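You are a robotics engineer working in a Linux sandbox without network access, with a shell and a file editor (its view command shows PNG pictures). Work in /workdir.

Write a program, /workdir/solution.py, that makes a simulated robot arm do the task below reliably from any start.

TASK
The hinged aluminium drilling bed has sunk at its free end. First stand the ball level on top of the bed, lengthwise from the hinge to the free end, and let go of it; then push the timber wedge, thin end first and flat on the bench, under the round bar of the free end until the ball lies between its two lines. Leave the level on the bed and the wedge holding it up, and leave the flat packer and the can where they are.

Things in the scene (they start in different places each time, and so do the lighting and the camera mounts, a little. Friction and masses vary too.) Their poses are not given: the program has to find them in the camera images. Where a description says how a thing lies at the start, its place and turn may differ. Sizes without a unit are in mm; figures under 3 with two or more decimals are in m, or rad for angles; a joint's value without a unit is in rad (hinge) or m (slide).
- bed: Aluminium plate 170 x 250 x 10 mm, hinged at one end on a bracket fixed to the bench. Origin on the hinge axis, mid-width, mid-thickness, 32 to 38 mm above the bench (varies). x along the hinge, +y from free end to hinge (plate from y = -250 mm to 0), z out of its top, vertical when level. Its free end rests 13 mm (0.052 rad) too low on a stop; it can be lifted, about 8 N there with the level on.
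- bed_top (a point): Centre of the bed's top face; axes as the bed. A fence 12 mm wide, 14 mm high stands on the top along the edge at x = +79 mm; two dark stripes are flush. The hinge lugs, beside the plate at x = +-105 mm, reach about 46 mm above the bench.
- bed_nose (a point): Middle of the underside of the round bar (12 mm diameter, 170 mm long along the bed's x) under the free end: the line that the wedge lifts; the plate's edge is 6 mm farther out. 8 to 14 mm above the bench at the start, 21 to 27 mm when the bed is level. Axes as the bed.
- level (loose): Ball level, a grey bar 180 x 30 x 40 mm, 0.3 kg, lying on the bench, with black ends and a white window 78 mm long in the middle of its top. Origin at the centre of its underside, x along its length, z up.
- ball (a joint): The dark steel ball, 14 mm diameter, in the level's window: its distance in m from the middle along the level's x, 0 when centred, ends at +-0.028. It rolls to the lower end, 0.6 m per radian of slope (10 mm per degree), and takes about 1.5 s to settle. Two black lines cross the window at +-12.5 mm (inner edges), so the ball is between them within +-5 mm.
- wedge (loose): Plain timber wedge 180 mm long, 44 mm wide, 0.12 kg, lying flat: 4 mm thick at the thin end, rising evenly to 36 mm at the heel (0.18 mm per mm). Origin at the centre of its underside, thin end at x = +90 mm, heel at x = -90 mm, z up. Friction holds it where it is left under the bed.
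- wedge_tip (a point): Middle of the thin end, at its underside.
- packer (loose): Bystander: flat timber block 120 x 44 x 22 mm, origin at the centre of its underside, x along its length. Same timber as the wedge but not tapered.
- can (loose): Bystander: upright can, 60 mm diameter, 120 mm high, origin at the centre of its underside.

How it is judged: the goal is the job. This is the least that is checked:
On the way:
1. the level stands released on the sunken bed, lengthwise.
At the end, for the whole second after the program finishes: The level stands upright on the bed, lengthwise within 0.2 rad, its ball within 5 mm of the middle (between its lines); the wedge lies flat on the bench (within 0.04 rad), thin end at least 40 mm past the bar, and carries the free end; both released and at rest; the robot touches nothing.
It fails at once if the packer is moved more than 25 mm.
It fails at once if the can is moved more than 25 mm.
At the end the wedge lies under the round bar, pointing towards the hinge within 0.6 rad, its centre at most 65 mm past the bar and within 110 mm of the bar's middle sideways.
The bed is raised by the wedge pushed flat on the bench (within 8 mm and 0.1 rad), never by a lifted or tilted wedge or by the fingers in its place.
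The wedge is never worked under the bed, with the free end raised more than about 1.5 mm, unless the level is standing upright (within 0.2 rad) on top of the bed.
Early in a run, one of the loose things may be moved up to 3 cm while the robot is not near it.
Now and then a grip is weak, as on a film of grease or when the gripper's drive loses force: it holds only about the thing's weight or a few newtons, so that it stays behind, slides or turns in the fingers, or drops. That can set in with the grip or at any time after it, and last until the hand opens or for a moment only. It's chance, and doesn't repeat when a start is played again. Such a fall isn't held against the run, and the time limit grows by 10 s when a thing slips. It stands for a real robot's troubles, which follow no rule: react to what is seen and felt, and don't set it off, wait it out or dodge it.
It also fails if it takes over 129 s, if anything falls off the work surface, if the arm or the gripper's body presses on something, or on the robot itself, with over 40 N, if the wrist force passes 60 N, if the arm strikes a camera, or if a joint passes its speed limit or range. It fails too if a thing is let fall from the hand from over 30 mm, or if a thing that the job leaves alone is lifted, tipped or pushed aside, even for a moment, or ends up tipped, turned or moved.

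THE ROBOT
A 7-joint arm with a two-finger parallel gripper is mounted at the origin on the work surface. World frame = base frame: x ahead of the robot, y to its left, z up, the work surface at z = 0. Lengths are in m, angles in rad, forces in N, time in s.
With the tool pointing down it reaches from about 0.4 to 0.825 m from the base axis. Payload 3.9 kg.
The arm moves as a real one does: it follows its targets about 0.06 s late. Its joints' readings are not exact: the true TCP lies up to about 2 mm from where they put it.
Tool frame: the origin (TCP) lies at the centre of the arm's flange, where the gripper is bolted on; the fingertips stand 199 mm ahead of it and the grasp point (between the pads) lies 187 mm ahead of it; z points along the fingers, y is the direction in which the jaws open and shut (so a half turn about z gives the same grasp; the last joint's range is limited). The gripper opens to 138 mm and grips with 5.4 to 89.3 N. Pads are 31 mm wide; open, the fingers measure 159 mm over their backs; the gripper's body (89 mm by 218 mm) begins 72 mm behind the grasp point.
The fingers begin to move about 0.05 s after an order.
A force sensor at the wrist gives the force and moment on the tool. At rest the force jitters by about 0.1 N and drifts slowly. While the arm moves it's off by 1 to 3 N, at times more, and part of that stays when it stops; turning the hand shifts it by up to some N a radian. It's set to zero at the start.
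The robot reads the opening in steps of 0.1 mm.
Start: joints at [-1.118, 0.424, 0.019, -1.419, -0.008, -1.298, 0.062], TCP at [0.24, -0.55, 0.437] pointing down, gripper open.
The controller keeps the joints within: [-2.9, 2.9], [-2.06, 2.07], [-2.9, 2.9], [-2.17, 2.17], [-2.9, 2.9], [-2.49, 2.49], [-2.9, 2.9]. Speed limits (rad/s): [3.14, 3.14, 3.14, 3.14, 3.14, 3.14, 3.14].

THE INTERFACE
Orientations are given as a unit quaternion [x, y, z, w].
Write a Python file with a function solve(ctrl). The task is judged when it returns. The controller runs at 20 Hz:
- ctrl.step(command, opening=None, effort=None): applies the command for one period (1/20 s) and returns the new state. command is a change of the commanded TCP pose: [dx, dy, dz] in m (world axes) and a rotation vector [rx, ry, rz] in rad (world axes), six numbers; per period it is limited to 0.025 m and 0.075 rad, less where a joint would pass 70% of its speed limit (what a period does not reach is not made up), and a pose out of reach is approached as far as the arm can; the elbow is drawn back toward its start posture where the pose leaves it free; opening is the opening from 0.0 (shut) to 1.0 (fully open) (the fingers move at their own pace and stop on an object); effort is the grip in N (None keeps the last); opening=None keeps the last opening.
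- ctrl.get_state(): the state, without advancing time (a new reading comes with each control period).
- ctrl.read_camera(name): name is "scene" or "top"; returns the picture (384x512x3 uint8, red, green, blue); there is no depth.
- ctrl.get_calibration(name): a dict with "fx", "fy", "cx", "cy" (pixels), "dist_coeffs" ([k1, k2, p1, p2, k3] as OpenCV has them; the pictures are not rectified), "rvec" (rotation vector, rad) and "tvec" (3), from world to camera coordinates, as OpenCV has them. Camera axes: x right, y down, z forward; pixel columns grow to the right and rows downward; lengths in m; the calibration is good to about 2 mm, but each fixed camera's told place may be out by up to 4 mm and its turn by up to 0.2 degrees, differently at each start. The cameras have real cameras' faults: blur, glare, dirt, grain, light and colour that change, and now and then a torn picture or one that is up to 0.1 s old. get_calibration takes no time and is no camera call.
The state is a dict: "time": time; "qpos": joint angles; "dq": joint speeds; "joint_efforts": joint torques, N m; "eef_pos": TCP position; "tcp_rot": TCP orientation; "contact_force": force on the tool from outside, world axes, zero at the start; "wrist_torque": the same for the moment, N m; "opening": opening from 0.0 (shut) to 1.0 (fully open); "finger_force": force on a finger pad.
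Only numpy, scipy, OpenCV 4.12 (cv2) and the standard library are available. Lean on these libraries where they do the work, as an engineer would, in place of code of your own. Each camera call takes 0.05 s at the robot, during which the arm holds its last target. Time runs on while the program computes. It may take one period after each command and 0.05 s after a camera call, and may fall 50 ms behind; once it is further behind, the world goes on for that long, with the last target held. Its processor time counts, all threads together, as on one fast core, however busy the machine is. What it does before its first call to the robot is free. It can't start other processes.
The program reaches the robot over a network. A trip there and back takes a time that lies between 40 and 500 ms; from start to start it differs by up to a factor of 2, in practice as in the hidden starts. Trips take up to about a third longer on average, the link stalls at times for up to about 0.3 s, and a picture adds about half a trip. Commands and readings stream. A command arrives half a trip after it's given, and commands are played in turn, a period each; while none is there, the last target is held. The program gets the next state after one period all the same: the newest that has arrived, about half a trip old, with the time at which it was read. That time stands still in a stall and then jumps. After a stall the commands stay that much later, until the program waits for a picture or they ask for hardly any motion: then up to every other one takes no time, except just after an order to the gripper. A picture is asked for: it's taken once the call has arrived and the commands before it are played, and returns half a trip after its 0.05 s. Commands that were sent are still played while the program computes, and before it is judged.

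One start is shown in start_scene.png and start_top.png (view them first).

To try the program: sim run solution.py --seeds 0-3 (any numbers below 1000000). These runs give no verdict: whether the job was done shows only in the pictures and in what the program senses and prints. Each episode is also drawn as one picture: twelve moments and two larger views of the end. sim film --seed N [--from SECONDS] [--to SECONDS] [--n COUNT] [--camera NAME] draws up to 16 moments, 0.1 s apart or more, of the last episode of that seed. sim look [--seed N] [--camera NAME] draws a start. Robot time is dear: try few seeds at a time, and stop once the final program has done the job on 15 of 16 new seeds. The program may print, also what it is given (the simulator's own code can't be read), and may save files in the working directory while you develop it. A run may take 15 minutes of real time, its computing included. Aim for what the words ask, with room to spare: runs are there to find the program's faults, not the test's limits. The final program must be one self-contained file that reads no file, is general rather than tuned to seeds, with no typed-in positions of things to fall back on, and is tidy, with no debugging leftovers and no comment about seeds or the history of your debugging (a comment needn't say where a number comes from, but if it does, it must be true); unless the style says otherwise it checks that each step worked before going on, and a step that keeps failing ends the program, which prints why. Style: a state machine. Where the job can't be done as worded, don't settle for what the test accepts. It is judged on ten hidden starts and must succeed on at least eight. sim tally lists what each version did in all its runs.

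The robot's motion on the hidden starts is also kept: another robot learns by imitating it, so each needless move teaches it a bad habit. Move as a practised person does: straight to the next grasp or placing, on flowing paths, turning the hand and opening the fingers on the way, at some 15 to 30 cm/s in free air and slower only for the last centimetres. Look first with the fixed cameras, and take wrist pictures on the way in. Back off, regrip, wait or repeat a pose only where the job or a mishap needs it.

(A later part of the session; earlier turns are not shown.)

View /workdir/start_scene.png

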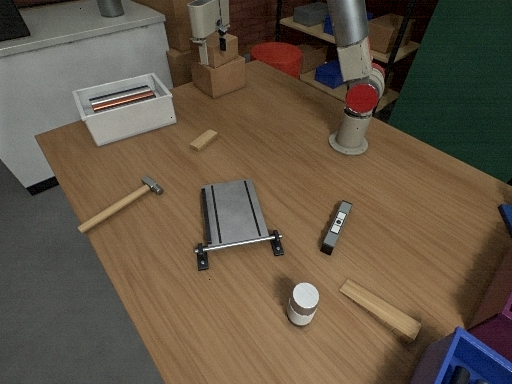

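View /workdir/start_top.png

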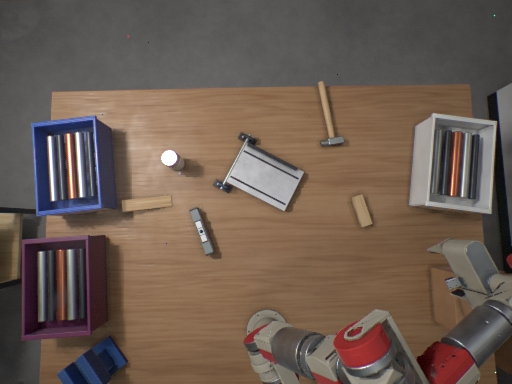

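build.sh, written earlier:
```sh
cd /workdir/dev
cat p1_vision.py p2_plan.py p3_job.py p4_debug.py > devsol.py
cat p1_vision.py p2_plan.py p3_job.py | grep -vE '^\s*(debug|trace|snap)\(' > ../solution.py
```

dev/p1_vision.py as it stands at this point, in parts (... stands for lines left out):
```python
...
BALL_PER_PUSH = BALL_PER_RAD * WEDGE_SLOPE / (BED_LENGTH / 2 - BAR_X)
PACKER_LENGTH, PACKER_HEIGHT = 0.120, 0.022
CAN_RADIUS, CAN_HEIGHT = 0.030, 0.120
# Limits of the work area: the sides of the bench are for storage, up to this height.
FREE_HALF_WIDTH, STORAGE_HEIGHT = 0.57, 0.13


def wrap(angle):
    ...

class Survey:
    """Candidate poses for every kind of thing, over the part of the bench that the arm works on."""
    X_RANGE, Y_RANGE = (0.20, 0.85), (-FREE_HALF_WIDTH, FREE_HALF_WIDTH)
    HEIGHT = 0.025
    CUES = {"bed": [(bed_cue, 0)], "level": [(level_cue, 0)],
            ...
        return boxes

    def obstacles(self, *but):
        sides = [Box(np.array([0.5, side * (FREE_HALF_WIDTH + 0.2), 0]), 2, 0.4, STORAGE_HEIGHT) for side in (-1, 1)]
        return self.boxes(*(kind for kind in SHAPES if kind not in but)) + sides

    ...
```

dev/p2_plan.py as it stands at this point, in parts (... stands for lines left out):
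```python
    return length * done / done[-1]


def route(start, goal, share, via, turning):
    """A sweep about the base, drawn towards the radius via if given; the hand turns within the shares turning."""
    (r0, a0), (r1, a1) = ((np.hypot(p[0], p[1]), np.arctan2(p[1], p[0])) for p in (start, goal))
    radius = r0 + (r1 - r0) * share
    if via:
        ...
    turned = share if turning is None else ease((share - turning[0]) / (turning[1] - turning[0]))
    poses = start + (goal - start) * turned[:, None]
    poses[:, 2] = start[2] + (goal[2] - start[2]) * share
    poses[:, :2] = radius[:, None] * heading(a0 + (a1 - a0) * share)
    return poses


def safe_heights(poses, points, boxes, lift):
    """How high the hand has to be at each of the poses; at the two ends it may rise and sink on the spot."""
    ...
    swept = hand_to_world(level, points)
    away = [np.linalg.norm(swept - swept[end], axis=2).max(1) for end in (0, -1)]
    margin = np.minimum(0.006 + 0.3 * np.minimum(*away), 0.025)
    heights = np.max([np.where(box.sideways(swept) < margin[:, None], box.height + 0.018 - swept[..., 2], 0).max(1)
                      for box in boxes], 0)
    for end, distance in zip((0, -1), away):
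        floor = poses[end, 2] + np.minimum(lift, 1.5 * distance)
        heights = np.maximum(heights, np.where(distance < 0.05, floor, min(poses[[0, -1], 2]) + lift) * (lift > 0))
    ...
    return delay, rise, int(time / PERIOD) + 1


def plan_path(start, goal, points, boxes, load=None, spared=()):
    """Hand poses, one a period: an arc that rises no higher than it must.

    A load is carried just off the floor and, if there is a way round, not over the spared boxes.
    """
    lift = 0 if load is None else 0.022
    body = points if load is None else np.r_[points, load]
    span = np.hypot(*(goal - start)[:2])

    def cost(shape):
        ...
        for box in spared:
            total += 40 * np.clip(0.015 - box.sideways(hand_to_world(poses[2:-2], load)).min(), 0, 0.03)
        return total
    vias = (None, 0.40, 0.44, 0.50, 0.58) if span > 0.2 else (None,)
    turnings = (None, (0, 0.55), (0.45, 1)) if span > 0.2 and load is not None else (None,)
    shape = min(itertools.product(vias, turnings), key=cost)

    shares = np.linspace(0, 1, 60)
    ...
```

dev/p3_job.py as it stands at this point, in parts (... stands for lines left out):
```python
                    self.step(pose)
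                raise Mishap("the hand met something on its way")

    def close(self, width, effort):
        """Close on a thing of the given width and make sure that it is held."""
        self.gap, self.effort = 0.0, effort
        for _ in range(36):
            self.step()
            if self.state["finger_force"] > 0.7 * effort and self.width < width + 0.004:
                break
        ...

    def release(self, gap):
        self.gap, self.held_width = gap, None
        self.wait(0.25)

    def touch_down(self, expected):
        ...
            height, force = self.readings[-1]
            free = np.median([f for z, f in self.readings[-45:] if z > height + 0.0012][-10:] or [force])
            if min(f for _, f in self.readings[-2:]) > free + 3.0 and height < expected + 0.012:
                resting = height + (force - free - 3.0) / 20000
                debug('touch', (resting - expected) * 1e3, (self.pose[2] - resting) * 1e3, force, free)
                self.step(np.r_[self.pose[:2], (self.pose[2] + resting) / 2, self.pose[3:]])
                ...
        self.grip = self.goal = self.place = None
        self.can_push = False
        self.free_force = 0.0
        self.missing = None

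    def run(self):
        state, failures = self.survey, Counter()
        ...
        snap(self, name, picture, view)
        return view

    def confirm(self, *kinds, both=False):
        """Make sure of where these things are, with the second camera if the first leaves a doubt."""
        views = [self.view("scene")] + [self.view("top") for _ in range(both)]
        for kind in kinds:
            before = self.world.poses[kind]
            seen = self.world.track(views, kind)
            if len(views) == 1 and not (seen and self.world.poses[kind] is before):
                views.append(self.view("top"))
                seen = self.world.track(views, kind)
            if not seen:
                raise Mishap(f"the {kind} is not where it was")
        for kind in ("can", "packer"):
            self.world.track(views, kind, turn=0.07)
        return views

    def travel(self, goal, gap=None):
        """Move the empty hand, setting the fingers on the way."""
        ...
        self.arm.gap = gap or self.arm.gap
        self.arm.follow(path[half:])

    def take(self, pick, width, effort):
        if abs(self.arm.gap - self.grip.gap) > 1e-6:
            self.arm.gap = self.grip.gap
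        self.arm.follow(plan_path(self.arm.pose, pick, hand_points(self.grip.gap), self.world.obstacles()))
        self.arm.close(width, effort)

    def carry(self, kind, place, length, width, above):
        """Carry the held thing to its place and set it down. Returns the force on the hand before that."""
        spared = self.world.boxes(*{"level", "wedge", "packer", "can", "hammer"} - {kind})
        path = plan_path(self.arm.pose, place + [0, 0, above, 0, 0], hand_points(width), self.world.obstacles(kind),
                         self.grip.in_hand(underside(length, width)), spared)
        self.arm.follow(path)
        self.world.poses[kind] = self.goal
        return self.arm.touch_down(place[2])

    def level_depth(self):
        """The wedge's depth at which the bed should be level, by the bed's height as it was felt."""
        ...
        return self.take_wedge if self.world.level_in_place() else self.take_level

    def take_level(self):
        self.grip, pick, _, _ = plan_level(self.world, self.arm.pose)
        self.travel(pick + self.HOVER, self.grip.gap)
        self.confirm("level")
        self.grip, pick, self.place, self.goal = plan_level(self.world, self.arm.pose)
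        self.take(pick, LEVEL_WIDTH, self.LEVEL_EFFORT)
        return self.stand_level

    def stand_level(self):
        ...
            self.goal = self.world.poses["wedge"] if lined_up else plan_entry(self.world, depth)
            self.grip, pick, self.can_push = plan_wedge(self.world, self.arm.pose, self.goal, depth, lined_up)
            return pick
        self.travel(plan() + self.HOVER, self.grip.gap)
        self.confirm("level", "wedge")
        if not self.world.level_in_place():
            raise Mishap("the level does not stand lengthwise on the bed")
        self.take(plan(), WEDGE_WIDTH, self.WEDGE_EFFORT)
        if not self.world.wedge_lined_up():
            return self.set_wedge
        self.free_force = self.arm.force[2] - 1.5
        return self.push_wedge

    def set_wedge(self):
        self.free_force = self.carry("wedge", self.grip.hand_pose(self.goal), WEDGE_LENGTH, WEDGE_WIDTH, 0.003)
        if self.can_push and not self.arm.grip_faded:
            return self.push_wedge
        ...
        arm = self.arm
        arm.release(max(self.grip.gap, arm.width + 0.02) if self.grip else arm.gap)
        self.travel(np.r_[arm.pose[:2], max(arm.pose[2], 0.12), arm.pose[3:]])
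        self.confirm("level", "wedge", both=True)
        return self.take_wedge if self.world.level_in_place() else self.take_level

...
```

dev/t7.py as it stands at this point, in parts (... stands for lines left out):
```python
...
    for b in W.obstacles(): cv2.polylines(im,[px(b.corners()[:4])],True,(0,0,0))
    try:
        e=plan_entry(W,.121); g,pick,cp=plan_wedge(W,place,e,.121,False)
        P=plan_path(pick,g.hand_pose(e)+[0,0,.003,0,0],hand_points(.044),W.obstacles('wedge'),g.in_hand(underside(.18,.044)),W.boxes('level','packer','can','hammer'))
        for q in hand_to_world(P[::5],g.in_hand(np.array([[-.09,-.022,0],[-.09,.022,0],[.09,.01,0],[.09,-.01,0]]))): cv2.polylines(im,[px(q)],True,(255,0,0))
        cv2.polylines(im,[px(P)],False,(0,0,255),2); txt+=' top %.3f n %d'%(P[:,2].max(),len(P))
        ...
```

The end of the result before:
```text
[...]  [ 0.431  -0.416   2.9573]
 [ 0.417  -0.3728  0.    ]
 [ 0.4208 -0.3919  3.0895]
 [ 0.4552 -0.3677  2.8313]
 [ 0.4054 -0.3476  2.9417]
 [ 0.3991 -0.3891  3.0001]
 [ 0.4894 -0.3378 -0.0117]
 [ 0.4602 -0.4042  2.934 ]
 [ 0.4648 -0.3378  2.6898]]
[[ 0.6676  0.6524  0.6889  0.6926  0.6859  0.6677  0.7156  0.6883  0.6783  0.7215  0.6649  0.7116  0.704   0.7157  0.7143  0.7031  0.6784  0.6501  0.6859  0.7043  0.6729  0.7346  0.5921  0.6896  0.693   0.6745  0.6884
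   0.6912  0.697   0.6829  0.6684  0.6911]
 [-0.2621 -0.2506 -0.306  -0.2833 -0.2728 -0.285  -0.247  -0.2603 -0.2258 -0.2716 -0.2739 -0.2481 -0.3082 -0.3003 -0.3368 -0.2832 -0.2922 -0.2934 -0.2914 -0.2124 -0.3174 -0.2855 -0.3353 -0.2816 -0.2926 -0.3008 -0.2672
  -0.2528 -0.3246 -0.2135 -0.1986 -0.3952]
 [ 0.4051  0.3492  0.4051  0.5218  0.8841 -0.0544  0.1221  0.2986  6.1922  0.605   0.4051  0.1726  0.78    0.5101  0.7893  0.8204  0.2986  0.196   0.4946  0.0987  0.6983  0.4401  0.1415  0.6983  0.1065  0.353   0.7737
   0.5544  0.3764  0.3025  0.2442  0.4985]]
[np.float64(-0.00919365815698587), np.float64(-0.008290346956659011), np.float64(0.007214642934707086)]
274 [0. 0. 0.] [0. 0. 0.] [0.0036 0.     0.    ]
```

```bash
cd /workdir/dev; python3 - <<'E'
def sub(f,*pairs):
    s=open(f).read()
    for a,b in pairs:
        assert s.count(a)==1,(a,s.count(a)); s=s.replace(a,b)
    open(f,'w').write(s)
sub('p1_vision.py',('''# Limits of the work area: the sides of the bench are for storage, up to this height.
FREE_HALF_WIDTH, STORAGE_HEIGHT = 0.57, 0.13
''','''# The work area: both sides of the bench are for storage, and the hand keeps out of them below
# STORAGE_HEIGHT. Each entry is (from this x on, half width of the free bench).
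WORK_AREA = ((0.0, 0.61), (0.455, 0.57))
STORAGE_HEIGHT = 0.13
'''),("(-FREE_HALF_WIDTH, FREE_HALF_WIDTH)","(-0.57, 0.57)"),
("[Box(np.array([0.5, side * (FREE_HALF_WIDTH + 0.2), 0]), 2, 0.4, STORAGE_HEIGHT) for side in (-1, 1)]",
"""[Box(np.array([x + 0.5, side * (y + 0.2), 0]), 1, 0.4, STORAGE_HEIGHT)
                 for x, y in WORK_AREA for side in (-1, 1)]"""))
sub('p2_plan.py',('''def route(start, goal, share, via, turning):
    """A sweep about the base, drawn towards the radius via if given; the hand turns within the shares turning."""
''','''def route(start, goal, share, via, turning, run_up):
    """A sweep about the base. Optionally it is drawn towards the radius via, the hand turns only
    between the two shares in turning, and the goal is approached from the offset run_up."""
'''),('''* heading(a0 + (a1 - a0) * share)
''','''* heading(a0 + (a1 - a0) * share)
    if run_up:
        poses[:, :2] += np.outer(15 * share ** 5 * (1 - share), run_up)
'''),("load=None, spared=()):","load=None, spared=(), run_up=None):"),
("itertools.product(vias, turnings)","itertools.product(vias, turnings, {None, run_up if span > 0.2 else None})"),
("(None, 0.40, 0.44, 0.50, 0.58)","(None, 0.40, 0.45, 0.54)"),
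("    body = points if load is None else np.r_[points, load]\n","    body = points[points[:, 2] < 0.075] if load is None else np.r_[points[points[:, 2] < 0.075], load]\n"))
s=open('p2_plan.py').read()
s=s.replace("    body = points[points[:, 2] < 0.075] if load is None else np.r_[points[points[:, 2] < 0.075], load]\n","    body = points if load is None else np.r_[points, load]\n")
s=s.replace('''    heights = np.max([np.where(box.sideways(swept) < margin[:, None], box.height + 0.018 - swept[..., 2], 0).max(1)
                      for box in boxes], 0)
''','''    heights = np.zeros(len(poses))
    for box in boxes:
        near = box.sideways(poses) < 0.22
        over = box.sideways(swept[near]) < margin[near, None]
        heights[near] = np.maximum(heights[near], np.where(over, box.height + 0.018 - swept[near, :, 2], 0).max(1))
''')
open('p2_plan.py','w').write(s)
sub('p3_job.py',('''    def close(self, width, effort):
        """Close on a thing of the given width and make sure that it is held."""
        self.gap, self.effort = 0.0, effort
        for _ in range(36):
''','''    def close(self, effort):
        self.gap, self.effort = 0.0, effort
        self.step()

    def await_hold(self, width):
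        """Wait for the closing fingers, and make sure that they hold a thing of this width."""
        effort = self.effort
        for _ in range(32):
'''),("self.wait(0.25)","self.wait(0.15)"),
("resting = height + (force - free - 3.0) / 20000","resting = min(height + (force - free - 3.0) / 20000, self.pose[2] + 0.004)"),
('''    def take(self, pick, width, effort):
        if abs(self.arm.gap - self.grip.gap) > 1e-6:
            self.arm.gap = self.grip.gap
''','''    def take(self, pick, effort):
        self.arm.gap = self.grip.gap
'''),("self.arm.close(width, effort)","self.arm.close(effort)"),
("def carry(self, kind, place, length, width, above):","def carry(self, kind, place, length, width, above, run_up=None):"),
('''spared)
        self.arm.follow(path)
        self.world.poses[kind] = self.goal
''','''spared, run_up)
        self.arm.await_hold(width)
        try:
            self.arm.follow(path)
        except Mishap:
            hand = self.arm.measured()
            self.world.poses[kind] = compose(np.r_[hand[:2], hand[3] - self.grip.flip], -self.grip.x)
            raise
        self.world.poses[kind] = self.goal
'''),
('''        self.confirm("level")
        self.grip, pick, self.place, self.goal = plan_level(self.world, self.arm.pose)
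        self.take(pick, LEVEL_WIDTH, self.LEVEL_EFFORT)
''','''        if self.confirm("level"):
            self.grip, pick, self.place, self.goal = plan_level(self.world, self.arm.pose)
        self.take(pick, self.LEVEL_EFFORT)
'''),("self.grip, pick, _, _ = plan_level","self.grip, pick, self.place, self.goal = plan_level"),
('''        self.travel(plan() + self.HOVER, self.grip.gap)
        self.confirm("level", "wedge")
''','''        pick = plan()
        self.travel(pick + self.HOVER, self.grip.gap)
        changed = self.confirm("level", "wedge")
'''),("self.take(plan(), WEDGE_WIDTH, self.WEDGE_EFFORT)","self.take(plan() if changed else pick, self.WEDGE_EFFORT)"),
("        self.free_force = self.arm.force[2] - 1.5\n","        self.free_force = self.arm.force[2] - 1.5\n        self.arm.await_hold(WEDGE_WIDTH)\n"),
('''self.carry("wedge", self.grip.hand_pose(self.goal), WEDGE_LENGTH, WEDGE_WIDTH, 0.003)''','''self.carry("wedge", self.grip.hand_pose(self.goal), WEDGE_LENGTH, WEDGE_WIDTH, 0.003,
                                     tuple(-0.07 * heading(self.goal[2])))'''),
('''    def confirm(self, *kinds, both=False):
        """Make sure of where these things are, with the second camera if the first leaves a doubt."""
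        views = [self.view("scene")] + [self.view("top") for _ in range(both)]
        for kind in kinds:
            before = self.world.poses[kind]
            seen = self.world.track(views, kind)
            if len(views) == 1 and not (seen and self.world.poses[kind] is before):
                views.append(self.view("top"))
                seen = self.world.track(views, kind)
''','''    def confirm(self, *kinds, reach=0.036, turn=0.25):
        """Make sure of where these things are, with the second camera if the first leaves a doubt.

        Returns whether anything has moved.
        """
        before = dict(self.world.poses)
        views = [self.view("scene")]
        for kind in kinds:
            seen = self.world.track(views, kind, reach, turn)
            if len(views) == 1 and not (seen and self.world.poses[kind] is before[kind]):
                views.append(self.view("top"))
                seen = self.world.track(views, kind, reach, turn)
'''),("        return views\n","        return any(np.any(np.abs(self.world.poses[kind] - pose) > [0.002, 0.002, 0.03]) for kind, pose in before.items())\n"),
('''self.confirm("level", "wedge", both=True)''','''self.confirm("level", "wedge", reach=0.054, turn=0.4)'''),
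("        self.missing = None\n",""))
sub('t7.py',("'can','hammer'))","'can','hammer'),tuple(-.07*heading(e[2])))"))
E
sh build.sh; python3 t7.py 0 2 3 9 10 11 12 13 14 16 20 21 15 25 28
cat > run.sh <<'E'
cd /workdir; sim run dev/devsol.py --seeds $1 > /tmp/o.txt; python3 - <<'P'
import re,os
t=open('/tmp/o.txt').read()
for blk in re.split(r'(?=^seed \d+:)',t,flags=re.M):
    m=re.match(r'seed (\d+):',blk); f=re.search(r'data/run_\d+.pkl',blk)
    if m and f: os.rename(f.group(0),'data/r%s.pkl'%m.group(1))
print(re.sub(r' *data/run_\d+.pkl\n','',t))
P
E
cat > show.py <<'E'
import pickle,sys,re
for s in sys.argv[1:]:
    print('=====',s)
    for l in pickle.load(open('/workdir/data/r%s.pkl'%s,'rb'))['text']:
        l=l.replace('np.float64','').replace('array','').replace('Fit(pose=','('); print(re.sub(r' +',' ',re.sub(r'(\.\d{4})\d+',r'\1',l)))
E
sh run.sh 1-2; python3 show.py 1 2
```

View /tmp/z.png

```text
seed 1: ran (28.66 s, 0.6 s of it while the program computed)
  peaks (forces smoothed over 0.04 s; joint_speed as a share of its limit): {'wrist_N': 15.24, 'joint_speed': 0.31}
  printed:
    Done: the ball is +0.4 mm from the middle.
seed 2: ran (63.22 s, 4.26 s of it while the program computed)
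  peaks (forces smoothed over 0.04 s; joint_speed as a share of its limit): {'wrist_N': 22.22, 'joint_speed': 0.53}
  printed:
    take_wedge: the hand met something on its way; looking again.
    push_wedge: the wedge does not follow the hand; looking again.
    recover: the wedge is not where it was; looking again.
    take_wedge: the wedge is not where it was; looking again.
    recover: the wedge is not where it was; looking again.
    take_wedge: the wedge is not where it was; looking again.
    recover: the wedge is not where it was; looking again.
    Giving up: take_wedge keeps failing: the wedge is not where it was.
seed 1 drawn, picture: /workdir/pics/film_35_1.png
seed 2 drawn, picture: /workdir/pics/film_35_2.png
2 run

===== 1
0.00 STATE survey
0.39 sync [ 3.2683 4.0562 -9.7685 -0.1587 15.5216] [-1.1187 0.4344 0.0263 -1.4285 -0.0032 -1.2939 0.0577]
1.02 sync [ 3.3155 3.6931 -9.0586 -0.1929 13.9983] [-1.1187 0.4337 0.0262 -1.4277 -0.0034 -1.2938 0.0577]
1.02 poses {'bed': ([0.6525, 0.0349, 1.4332]), 'level': ([0.4274, 0.0892, 0.6011]), 'can': ([0.6237, 0.4017, 1.0996]), 'hammer': ([ 0.6524, -0.2506, 0.3492]), 'wedge': ([ 0.4235, -0.3537, 1.3554]), 'packer': ([0.4751, 0.349 , 2.8741])}
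1.02 STATE take_level
1.02 grip Grip(x=(0.0), z=(0.0209), flip=0, pitch=(0.0), gap=0.07) clear 0.0679 [0.] [0.]
1.02 path (None, None, None) top 0.2500 n 69 0 0
5.49 sync [-0.8506 -1.0936 0.8564 -8.3983 0.6221] [ 0.0376 0.2453 0.2901 -2.0947 -0.0986 -0.8139 -0.2054]
5.49 track level 1 (([0.4254, 0.0885, 0.6089]), score=0.7091, visible=1.0) (([0.4254, 0.0885, 0.6089]), score=0.7091, visible=1.0) [0.4274 0.0892 0.6011]
5.49 track can 1 (([0.6237, 0.3997, 1.0996]), score=0.6304, visible=1.0) (([0.6237, 0.3997, 1.0996]), score=0.6304, visible=1.0) [0.6237 0.4017 1.0996]
5.49 track packer 1 (([0.4754, 0.3494, 2.8663]), score=0.7283, visible=1.0) (([0.4754, 0.3494, 2.8663]), score=0.7283, visible=1.0) [0.4751 0.349 2.8741]
5.49 path (None, None, None) top 0.1060 n 14 0 6
6.36 STATE stand_level
6.36 path (None, None, None) top 0.0882 n 42 4 4
6.94 closed 0.0301 20.6318
10.90 touch -1.3764 -2.8736 -0.3252 -4.6900
11.15 STATE take_wedge
11.15 entry [-0.119 0.05 0. ] 0.0165
11.15 grip Grip(x=-0.074, z=(0.0180), flip=0, pitch=(0.0), gap=0.0839) clear 0.0904 [0.] [0.]
11.15 home 0.0314 0.0320
11.15 path (None, None, None) top 0.1177 n 53 3 0
14.43 sync [ 1.3827 1.0705 2.7603 -4.3468 0.6817] [-0.7321 0.5332 -0.0251 -1.6396 0.0169 -0.9657 -2.1143]
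14.43 track level 1 (([0.6523, 0.0399, 1.4293]), score=0.5918, visible=1.0) (([0.6523, 0.0399, 1.4293]), score=0.5918, visible=1.0) [0.6533 0.0409 1.4332]
14.43 track wedge 1 (([ 0.4225, -0.3557, 1.3515]), score=0.7519, visible=1.0) (([ 0.4225, -0.3557, 1.3515]), score=0.7519, visible=1.0) [ 0.4235 -0.3537 1.3554]
14.43 track can 1 (([0.6237, 0.3997, 1.0996]), score=0.6333, visible=1.0) (([0.6237, 0.3997, 1.0996]), score=0.6333, visible=1.0) [0.6237 0.4017 1.0996]
14.43 track packer 1 (([0.4754, 0.349 , 2.8663]), score=0.7287, visible=1.0) (([0.4754, 0.349 , 2.8663]), score=0.7287, visible=1.0) [0.4751 0.349 2.8741]
14.43 path (None, None, None) top 0.1030 n 14 0 6
15.29 STATE set_wedge
15.29 path (None, None, None) top 0.0430 n 34 3 2
15.92 closed 0.0442 21.9898
18.98 touch -0.0007 -3.7493 4.2861 -2.4252
19.08 STATE push_wedge
22.78 sync [ -2.7513 -19.0624 -2.3991 -16.4859 19.6171] [-0.1937 0.6565 -0.0262 -1.6909 -0.0049 -0.7906 -1.6277]
22.78 ball [((-0.0091), 0.0005)]
22.78 pushed 0.1131 ball -0.0091 expected None [-0.7105 -5.1949 4.5963] -2.4252
25.43 sync [ -2.3898 -18.6414 -2.9666 -15.9371 19.1262] [-0.1564 0.6542 -0.0286 -1.6959 -0.0024 -0.7891 -1.5946]
25.43 ball [((0.0004), 0.0005)]
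25.43 pushed 0.0209 ball 0.0005 expected 0.0091 [-0.768 -4.6671 3.0929] -2.4252
25.43 STATE finish
25.59 path (None, None, None) top 0.1055 n 14 0 1
27.19 sync [ -1.3132 -1.8227 0.8081 -11.1167 -0.4956] [-0.219 0.5443 -0.0097 -1.6201 0.0066 -0.9778 -1.6531]
27.19 ball [((0.0003), 0.0005)]
===== 2
0.00 STATE survey
0.30 sync [ 3.0922 4.0442 -8.7385 -0.1598 14.9161] [-1.1187 0.4334 0.0262 -1.4275 -0.0035 -1.2954 0.0577]
0.76 sync [ 3.2809 3.6651 -9.0523 -0.2499 13.9543] [-1.1187 0.4337 0.0262 -1.4277 -0.0034 -1.2938 0.0577]
0.76 poses {'bed': ([ 0.5008, -0.0536, 1.0996]), 'level': ([0.5211, 0.1778, 2.1043]), 'can': ([0.628 , 0.3338, 1.7279]), 'hammer': ([ 0.6893, -0.3057, 0.4051]), 'wedge': ([0.4798, 0.3556, 6.1689]), 'packer': ([ 0.4498, -0.3565, 0.5451])}
0.76 STATE take_level
0.76 grip Grip(x=(0.015), z=(0.0209), flip=3.1415, pitch=(0.0), gap=0.07) clear 0.0167 [0.] [0.]
0.76 path (0.4, None, None) top 0.2500 n 66 0 0
4.92 sync [ 0.1269 -7.3717 0.353 -18.8388 -5.4236] [ 0.2096 0.4289 0.2647 -1.8131 -0.1442 -0.9216 1.5955]
4.92 track level 1 (([0.5197, 0.1778, 2.1004]), score=0.6636, visible=0.6467) (([0.5197, 0.1778, 2.1004]), score=0.6636, visible=0.6467) [0.5211 0.1778 2.1043]
4.92 track can 1 (([0.6267, 0.3301, 1.7279]), score=0.7388, visible=1.0) (([0.6267, 0.3301, 1.7279]), score=0.7388, visible=1.0) [0.628 0.3338 1.7279]
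4.92 track packer 1 (([ 0.4502, -0.3582, 0.549 ]), score=0.7254, visible=1.0) (([ 0.4502, -0.3582, 0.549 ]), score=0.7254, visible=1.0) [ 0.4498 -0.3565 0.5451]
4.92 path (None, None, None) top 0.1060 n 14 0 6
5.78 STATE stand_level
5.78 path (None, None, None) top 0.0909 n 46 8 3
6.28 closed 0.0300 19.9666
9.57 touch 2.7627 -2.7627 0.7900 -5.4048
9.83 STATE take_wedge
9.83 entry [-0.119 0.01 0. ] 0.0197
9.83 grip Grip(x=-0.074, z=(0.0180), flip=0, pitch=(0.0), gap=0.0839) clear 0.1014 [0.] [0.]
9.83 home 0.0081 0.0197
9.83 path (None, None, None) top 0.1177 n 57 3 0
10.37 STATE recover
10.53 path (None, None, None) top 0.1200 n 12 0 4
11.65 sync [-2.3575 -0.0035 -1.8479 -9.8146 -1.2321] [ 0.0329 0.3929 -0.0922 -1.842 0.1074 -0.8949 1.9331]
11.65 track level 1 (([ 0.5005, -0.0552, 1.1112]), score=0.6630, visible=0.9247) (([ 0.5005, -0.0552, 1.1112]), score=0.6708, visible=0.9097) [ 0.5035 -0.0482 1.0996]
11.65 track wedge 1 (([0.4841, 0.3529, 6.1806]), score=0.2596, visible=0.8961) (([0.4888, 0.3826, 6.1728]), score=0.8383, visible=0.9843) [0.4798 0.3556 6.1689]
12.38 sync [-0.8445 0.2702 0.1751 -8.2777 -0.4753] [ 0.0353 0.391 -0.0936 -1.839 0.1067 -0.8962 1.9333]
12.38 track wedge 2 (([0.4891, 0.3829, 6.1728]), score=0.7886, visible=1.0) (([0.4891, 0.3829, 6.1728]), score=0.7886, visible=1.0) [0.4888 0.3826 6.1728]
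12.38 track can 2 (([0.627 , 0.3301, 1.7279]), score=0.7396, visible=1.0) (([0.627 , 0.3301, 1.7279]), score=0.7396, visible=1.0) [0.628 0.3338 1.7279]
12.38 track packer 2 (([ 0.4495, -0.3578, 0.5412]), score=0.7715, visible=0.5429) (([ 0.4495, -0.3578, 0.5412]), score=0.7715, visible=0.5429) [ 0.4498 -0.3565 0.5451]
12.38 STATE take_wedge
12.38 entry [-0.119 0.01 0. ] 0.0205
12.38 grip Grip(x=-0.074, z=(0.0180), flip=0, pitch=(0.0), gap=0.0839) clear 0.0740 [0.] [0.]
12.38 home 0.0081 0.0205
12.38 path (None, None, None) top 0.1190 n 56 0 0
16.01 sync [ 4.016 -6.6714 0.1341 -19.5875 -2.8768] [ 0.6044 0.4703 0.274 -1.7543 -0.1587 -0.9408 1.0742]
16.01 track level 1 (([ 0.4975, -0.0552, 1.0957]), score=0.6619, visible=1.0) (([ 0.4975, -0.0552, 1.0957]), score=0.6618, visible=1.0) [ 0.5035 -0.0482 1.0996]
16.01 track wedge 1 (([0.4891, 0.3822, 6.165 ]), score=0.8101, visible=1.0) (([0.4891, 0.3822, 6.165 ]), score=0.8101, visible=1.0) [0.4891 0.3829 6.1728]
16.01 track can 1 (([0.6267, 0.3301, 1.7279]), score=0.7348, visible=1.0) (([0.6267, 0.3301, 1.7279]), score=0.7348, visible=1.0) [0.627 0.3301 1.7279]
16.01 track packer 1 (([ 0.4498, -0.3582, 0.5568]), score=0.7137, visible=1.0) (([ 0.4498, -0.3582, 0.5568]), score=0.7137, visible=1.0) [ 0.4495 -0.3578 0.5412]
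16.01 path (None, None, None) top 0.1030 n 14 0 6
16.79 STATE set_wedge
16.79 path (0.4, (0, 0.55), ((-0.0317), (-0.0623))) top 0.1230 n 76 2 5
17.49 closed 0.0445 22.0010
22.50 touch 0.3462 -3.3462 3.5030 -2.4411
22.57 STATE push_wedge
26.62 sync [ -5.2111 -13.6212 -2.3325 -17.7136 13.7095] [-0.2646 0.5002 -0.162 -2.0289 0.1096 -0.6191 -1.5782]
26.62 ball [((-0.0063), 0.0006)]
26.62 pushed 0.1364 ball -0.0063 expected None [-3.6504 -6.3686 3.754 ] -2.4411
28.85 sync [ -5.4744 -13.4735 -2.6235 -17.7834 13.6185] [-0.2333 0.5001 -0.162 -2.029 0.1096 -0.6192 -1.5468]
28.85 ball [((0.0020), 0.0009)]
28.85 pushed 0.0144 ball 0.0021 expected 0.0063 [-3.49 -6.3977 4.2934] -2.4411
30.63 sync [-0.8387 2.7017 -0.6919 -0.0545 -1.8521] [-0.2298 0.4919 -0.1476 -2.0302 0.1218 -0.6306 -1.5584]
30.63 ball [((0.0090), 0.0009)]
30.63 pushed -0.0048 ball 0.0091 expected 0.0021 [ -2.247 -3.3927 -10.686 ] -2.4411
30.63 STATE recover
30.63 path (None, None, None) top 0.1200 n 16 0 8
32.14 sync [ 1.693 4.6531 1.4683 -0.8075 -4.2358] [-0.1986 0.3303 -0.1743 -1.9384 0.0786 -0.878 -1.5126]
32.14 track level 1 (([ 0.4965, -0.0552, 1.0918]), score=0.6532, visible=1.0) (([ 0.4535, -0.0092, 1.0762]), score=0.6527, visible=1.0) [ 0.5035 -0.0482 1.0996]
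32.14 track wedge 1 (([ 0.4558, -0.1186, 1.0879]), score=0.6691, visible=0.2481) (([ 0.4151, -0.0679, 1.1618]), score=0.6589, visible=0.4703) [ 0.4551 -0.1212 1.0996]
32.86 sync [-0.1991 -0.1285 0.985 -8.7752 -0.5471] [-0.2045 0.3319 -0.1776 -1.9384 0.0756 -0.8765 -1.5117]
32.86 track wedge 2 (([ 0.4558, -0.1186, 1.0879]), score=0.4150, visible=0.1240) (([ 0.4151, -0.0682, 1.154 ]), score=0.5361, visible=0.4236) [ 0.4551 -0.1212 1.0996]
32.86 STATE survey
32.86 path (None, None, None) top 0.2500 n 58 0 0
36.49 sync [-0.0276 -1.1962 -2.1897 -9.1381 2.358 ] [-0.8625 0.5155 -0.3906 -1.3478 0.1936 -1.3181 -0.0954]
36.93 sync [ 0.1456 -0.7579 0.8219 -8.1953 -1.7844] [-0.8618 0.5103 -0.3904 -1.3477 0.1931 -1.3189 -0.0954]
36.93 track wedge 2 (([ 0.4621, -0.1156, 1.0218]), score=0.7769, visible=0.2684) (([ 0.4621, -0.1156, 1.0218]), score=0.7914, visible=0.2605) [ 0.4551 -0.1212 1.0996]
36.93 poses {'bed': ([ 0.5008, -0.0536, 1.0996]), 'level': ([ 0.5009, -0.0499, 1.0879]), 'can': ([0.6269, 0.3304, 0.9425]), 'hammer': ([ 0.689 , -0.3059, 0.4051]), 'wedge': ([ 0.4621, -0.1156, 1.0218]), 'packer': ([ 0.4495, -0.3578, 0.5412])}
36.93 STATE take_wedge
36.93 grip Grip(x=-0.074, z=(0.0180), flip=0, pitch=(0.0), gap=0.068) clear 0.0026 [0.] [0.]
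36.93 home 0.0068 0.0031
36.93 path (None, None, None) top 0.2500 n 57 0 0
40.88 sync [-0.1609 0.3556 1.572 -3.998 1.0225] [-0.4463 0.3012 0.1474 -2.0176 -0.0613 -0.8253 -1.2817]
40.88 track level 1 (([ 0.4959, -0.0569, 1.0879]), score=0.6684, visible=1.0) (([ 0.4932, -0.0616, 1.0918]), score=0.6840, visible=1.0) [ 0.5009 -0.0499 1.0879]
40.88 track wedge 1 (([ 0.4615, -0.1156, 1.0296]), score=0.7183, visible=0.2481) (([ 0.4618, -0.1206, 0.9868]), score=0.7013, visible=0.2375) [ 0.4621 -0.1156 1.0218]
41.37 sync [-0.3765 0.2058 0.1965 -7.272 0.1009] [-0.4466 0.3041 0.1461 -2.0176 -0.0595 -0.824 -1.2811]
41.37 track wedge 2 (([ 0.4615, -0.1156, 1.0296]), score=0.4455, visible=0.1240) (([ 0.4618, -0.1206, 0.9868]), score=0.4165, visible=0.1187) [ 0.4621 -0.1156 1.0218]
41.37 STATE recover
41.53 path (None, None, None) top 0.1200 n 8 0 0
42.41 sync [ 0.0545 0.2944 -0.9594 -7.9141 -0.5794] [-0.4148 0.2863 0.1066 -1.9923 -0.0389 -0.8643 -1.3011]
42.41 track level 1 (([ 0.4959, -0.0569, 1.0879]), score=0.6700, visible=1.0) (([ 0.4535, -0.0092, 1.0762]), score=0.6565, visible=1.0) [ 0.5009 -0.0499 1.0879]
42.41 track wedge 1 (([ 0.4615, -0.1156, 1.0296]), score=0.7092, visible=0.2481) (([ 0.4171, -0.0632, 1.1501]), score=0.6528, visible=0.4767) [ 0.4621 -0.1156 1.0218]
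43.17 sync [-0.2308 0.2804 0.221 -8.0023 -0.1663] [-0.4149 0.2845 0.1066 -1.9912 -0.0389 -0.8677 -1.3011]
43.17 track wedge 2 (([ 0.4615, -0.1156, 1.0296]), score=0.4399, visible=0.1240) (([ 0.4158, -0.0682, 1.1423]), score=0.5711, visible=0.3219) [ 0.4621 -0.1156 1.0218]
43.17 STATE survey
43.17 path (None, None, None) top 0.2500 n 57 0 0
46.76 sync [-0.1836 -0.3336 -0.2995 -9.4481 0.7982] [-0.9265 0.4834 -0.2807 -1.3668 0.1343 -1.3107 -0.0505]
47.18 sync [-0.1597 -0.4109 -0.3024 -8.6091 0.8026] [-0.9264 0.4834 -0.2801 -1.3668 0.1331 -1.3106 -0.0504]
47.18 track wedge 2 (([ 0.4621, -0.1156, 1.0218]), score=0.7807, visible=0.2684) (([ 0.4621, -0.1156, 1.0218]), score=0.7807, visible=0.2684) [ 0.4621 -0.1156 1.0218]
47.18 poses {'bed': ([ 0.5008, -0.0536, 1.0996]), 'level': ([ 0.4959, -0.0572, 1.0918]), 'can': ([0.627 , 0.3303, 0.7854]), 'hammer': ([ 0.689 , -0.3062, 0.409 ]), 'wedge': ([ 0.4621, -0.1156, 1.0218]), 'packer': ([ 0.4495, -0.3578, 0.5412])}
47.18 STATE take_wedge
47.18 grip Grip(x=-0.074, z=(0.0180), flip=0, pitch=(0.0), gap=0.068) clear 0.0026 [0.] [0.]
47.18 home 0.0068 0.0031
47.18 path (None, None, None) top 0.2500 n 57 0 0
50.98 sync [-0.0801 0.3204 1.5598 -4.866 1.0976] [-0.4783 0.297 0.1865 -2.0242 -0.076 -0.8252 -1.2652]
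50.98 track level 1 (([ 0.4945, -0.0596, 1.0879]), score=0.6788, visible=1.0) (([ 0.4932, -0.0616, 1.0918]), score=0.6840, visible=1.0) [ 0.4959 -0.0572 1.0918]
50.98 track wedge 1 (([ 0.4615, -0.1156, 1.0296]), score=0.7185, visible=0.2481) (([ 0.4618, -0.1206, 0.9868]), score=0.7020, visible=0.2375) [ 0.4621 -0.1156 1.0218]
51.42 sync [-0.258 0.1909 0.266 -7.3483 0.0614] [-0.4788 0.2998 0.1856 -2.0242 -0.0744 -0.824 -1.2652]
51.42 track wedge 2 (([ 0.4615, -0.1156, 1.0296]), score=0.4457, visible=0.1240) (([ 0.4618, -0.1206, 0.9868]), score=0.4170, visible=0.1187) [ 0.4621 -0.1156 1.0218]
51.42 STATE recover
51.57 path (None, None, None) top 0.1200 n 8 0 0
52.45 sync [ 0.3523 0.3744 -0.8387 -7.5253 -0.8639] [-0.4415 0.2821 0.1393 -1.9978 -0.0502 -0.8635 -1.2893]
52.45 track level 1 (([ 0.4945, -0.0596, 1.0879]), score=0.6812, visible=1.0) (([ 0.4392, -0.0372, 1.0762]), score=0.6696, visible=1.0) [ 0.4959 -0.0572 1.0918]
52.45 track wedge 1 (([ 0.4615, -0.1156, 1.0296]), score=0.7109, visible=0.2481) (([ 0.4171, -0.0632, 1.1501]), score=0.6538, visible=0.4767) [ 0.4621 -0.1156 1.0218]
53.16 sync [-0.1584 0.4297 0.2179 -7.5819 -0.1767] [-0.4415 0.2805 0.1393 -1.9967 -0.0502 -0.8675 -1.2893]
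53.16 track wedge 2 (([ 0.4615, -0.1156, 1.0296]), score=0.4410, visible=0.1240) (([ 0.4181, -0.0626, 1.1423]), score=0.5136, visible=0.4267) [ 0.4621 -0.1156 1.0218]
53.16 STATE survey
53.16 path (None, None, None) top 0.2500 n 57 0 0
56.60 sync [ -0.0165 -0.3705 0.9281 -11.0543 -1.5142] [-0.9332 0.4787 -0.2692 -1.3686 0.1283 -1.3097 -0.0441]
57.06 sync [ 0.4235 -0.2297 0.8796 -8.1504 -1.3483] [-0.9325 0.4787 -0.2683 -1.3686 0.127 -1.3097 -0.0452]
57.06 track wedge 2 (([ 0.4621, -0.1156, 1.0218]), score=0.7803, visible=0.2684) (([ 0.4621, -0.1156, 1.0218]), score=0.7803, visible=0.2684) [ 0.4621 -0.1156 1.0218]
57.06 poses {'bed': ([ 0.5008, -0.0536, 1.0996]), 'level': ([ 0.4959, -0.0572, 1.0918]), 'can': ([0.6265, 0.3304, 0.9425]), 'hammer': ([ 0.689 , -0.3062, 0.409 ]), 'wedge': ([ 0.4621, -0.1156, 1.0218]), 'packer': ([ 0.4495, -0.3578, 0.5412])}
57.06 STATE take_wedge
57.06 grip Grip(x=-0.074, z=(0.0180), flip=0, pitch=(0.0), gap=0.068) clear 0.0026 [0.] [0.]
57.06 home 0.0068 0.0031
57.06 path (None, None, None) top 0.2500 n 57 0 0
61.24 sync [-0.1239 0.3031 1.6815 -3.9775 1.2491] [-0.4818 0.2962 0.1907 -2.025 -0.0777 -0.8252 -1.2642]
61.24 track level 1 (([ 0.4945, -0.0596, 1.0879]), score=0.6795, visible=1.0) (([ 0.4932, -0.0616, 1.0918]), score=0.6840, visible=1.0) [ 0.4959 -0.0572 1.0918]
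61.24 track wedge 1 (([ 0.4615, -0.1156, 1.0296]), score=0.7177, visible=0.2481) (([ 0.4618, -0.1206, 0.9868]), score=0.7015, visible=0.2375) [ 0.4621 -0.1156 1.0218]
61.72 sync [-0.3112 0.2513 0.238 -6.9327 0.0918] [-0.4821 0.2993 0.1896 -2.025 -0.0759 -0.8239 -1.2639]
61.72 track wedge 2 (([ 0.4615, -0.1156, 1.0296]), score=0.4452, visible=0.1240) (([ 0.4618, -0.1206, 0.9868]), score=0.4166, visible=0.1187) [ 0.4621 -0.1156 1.0218]
```

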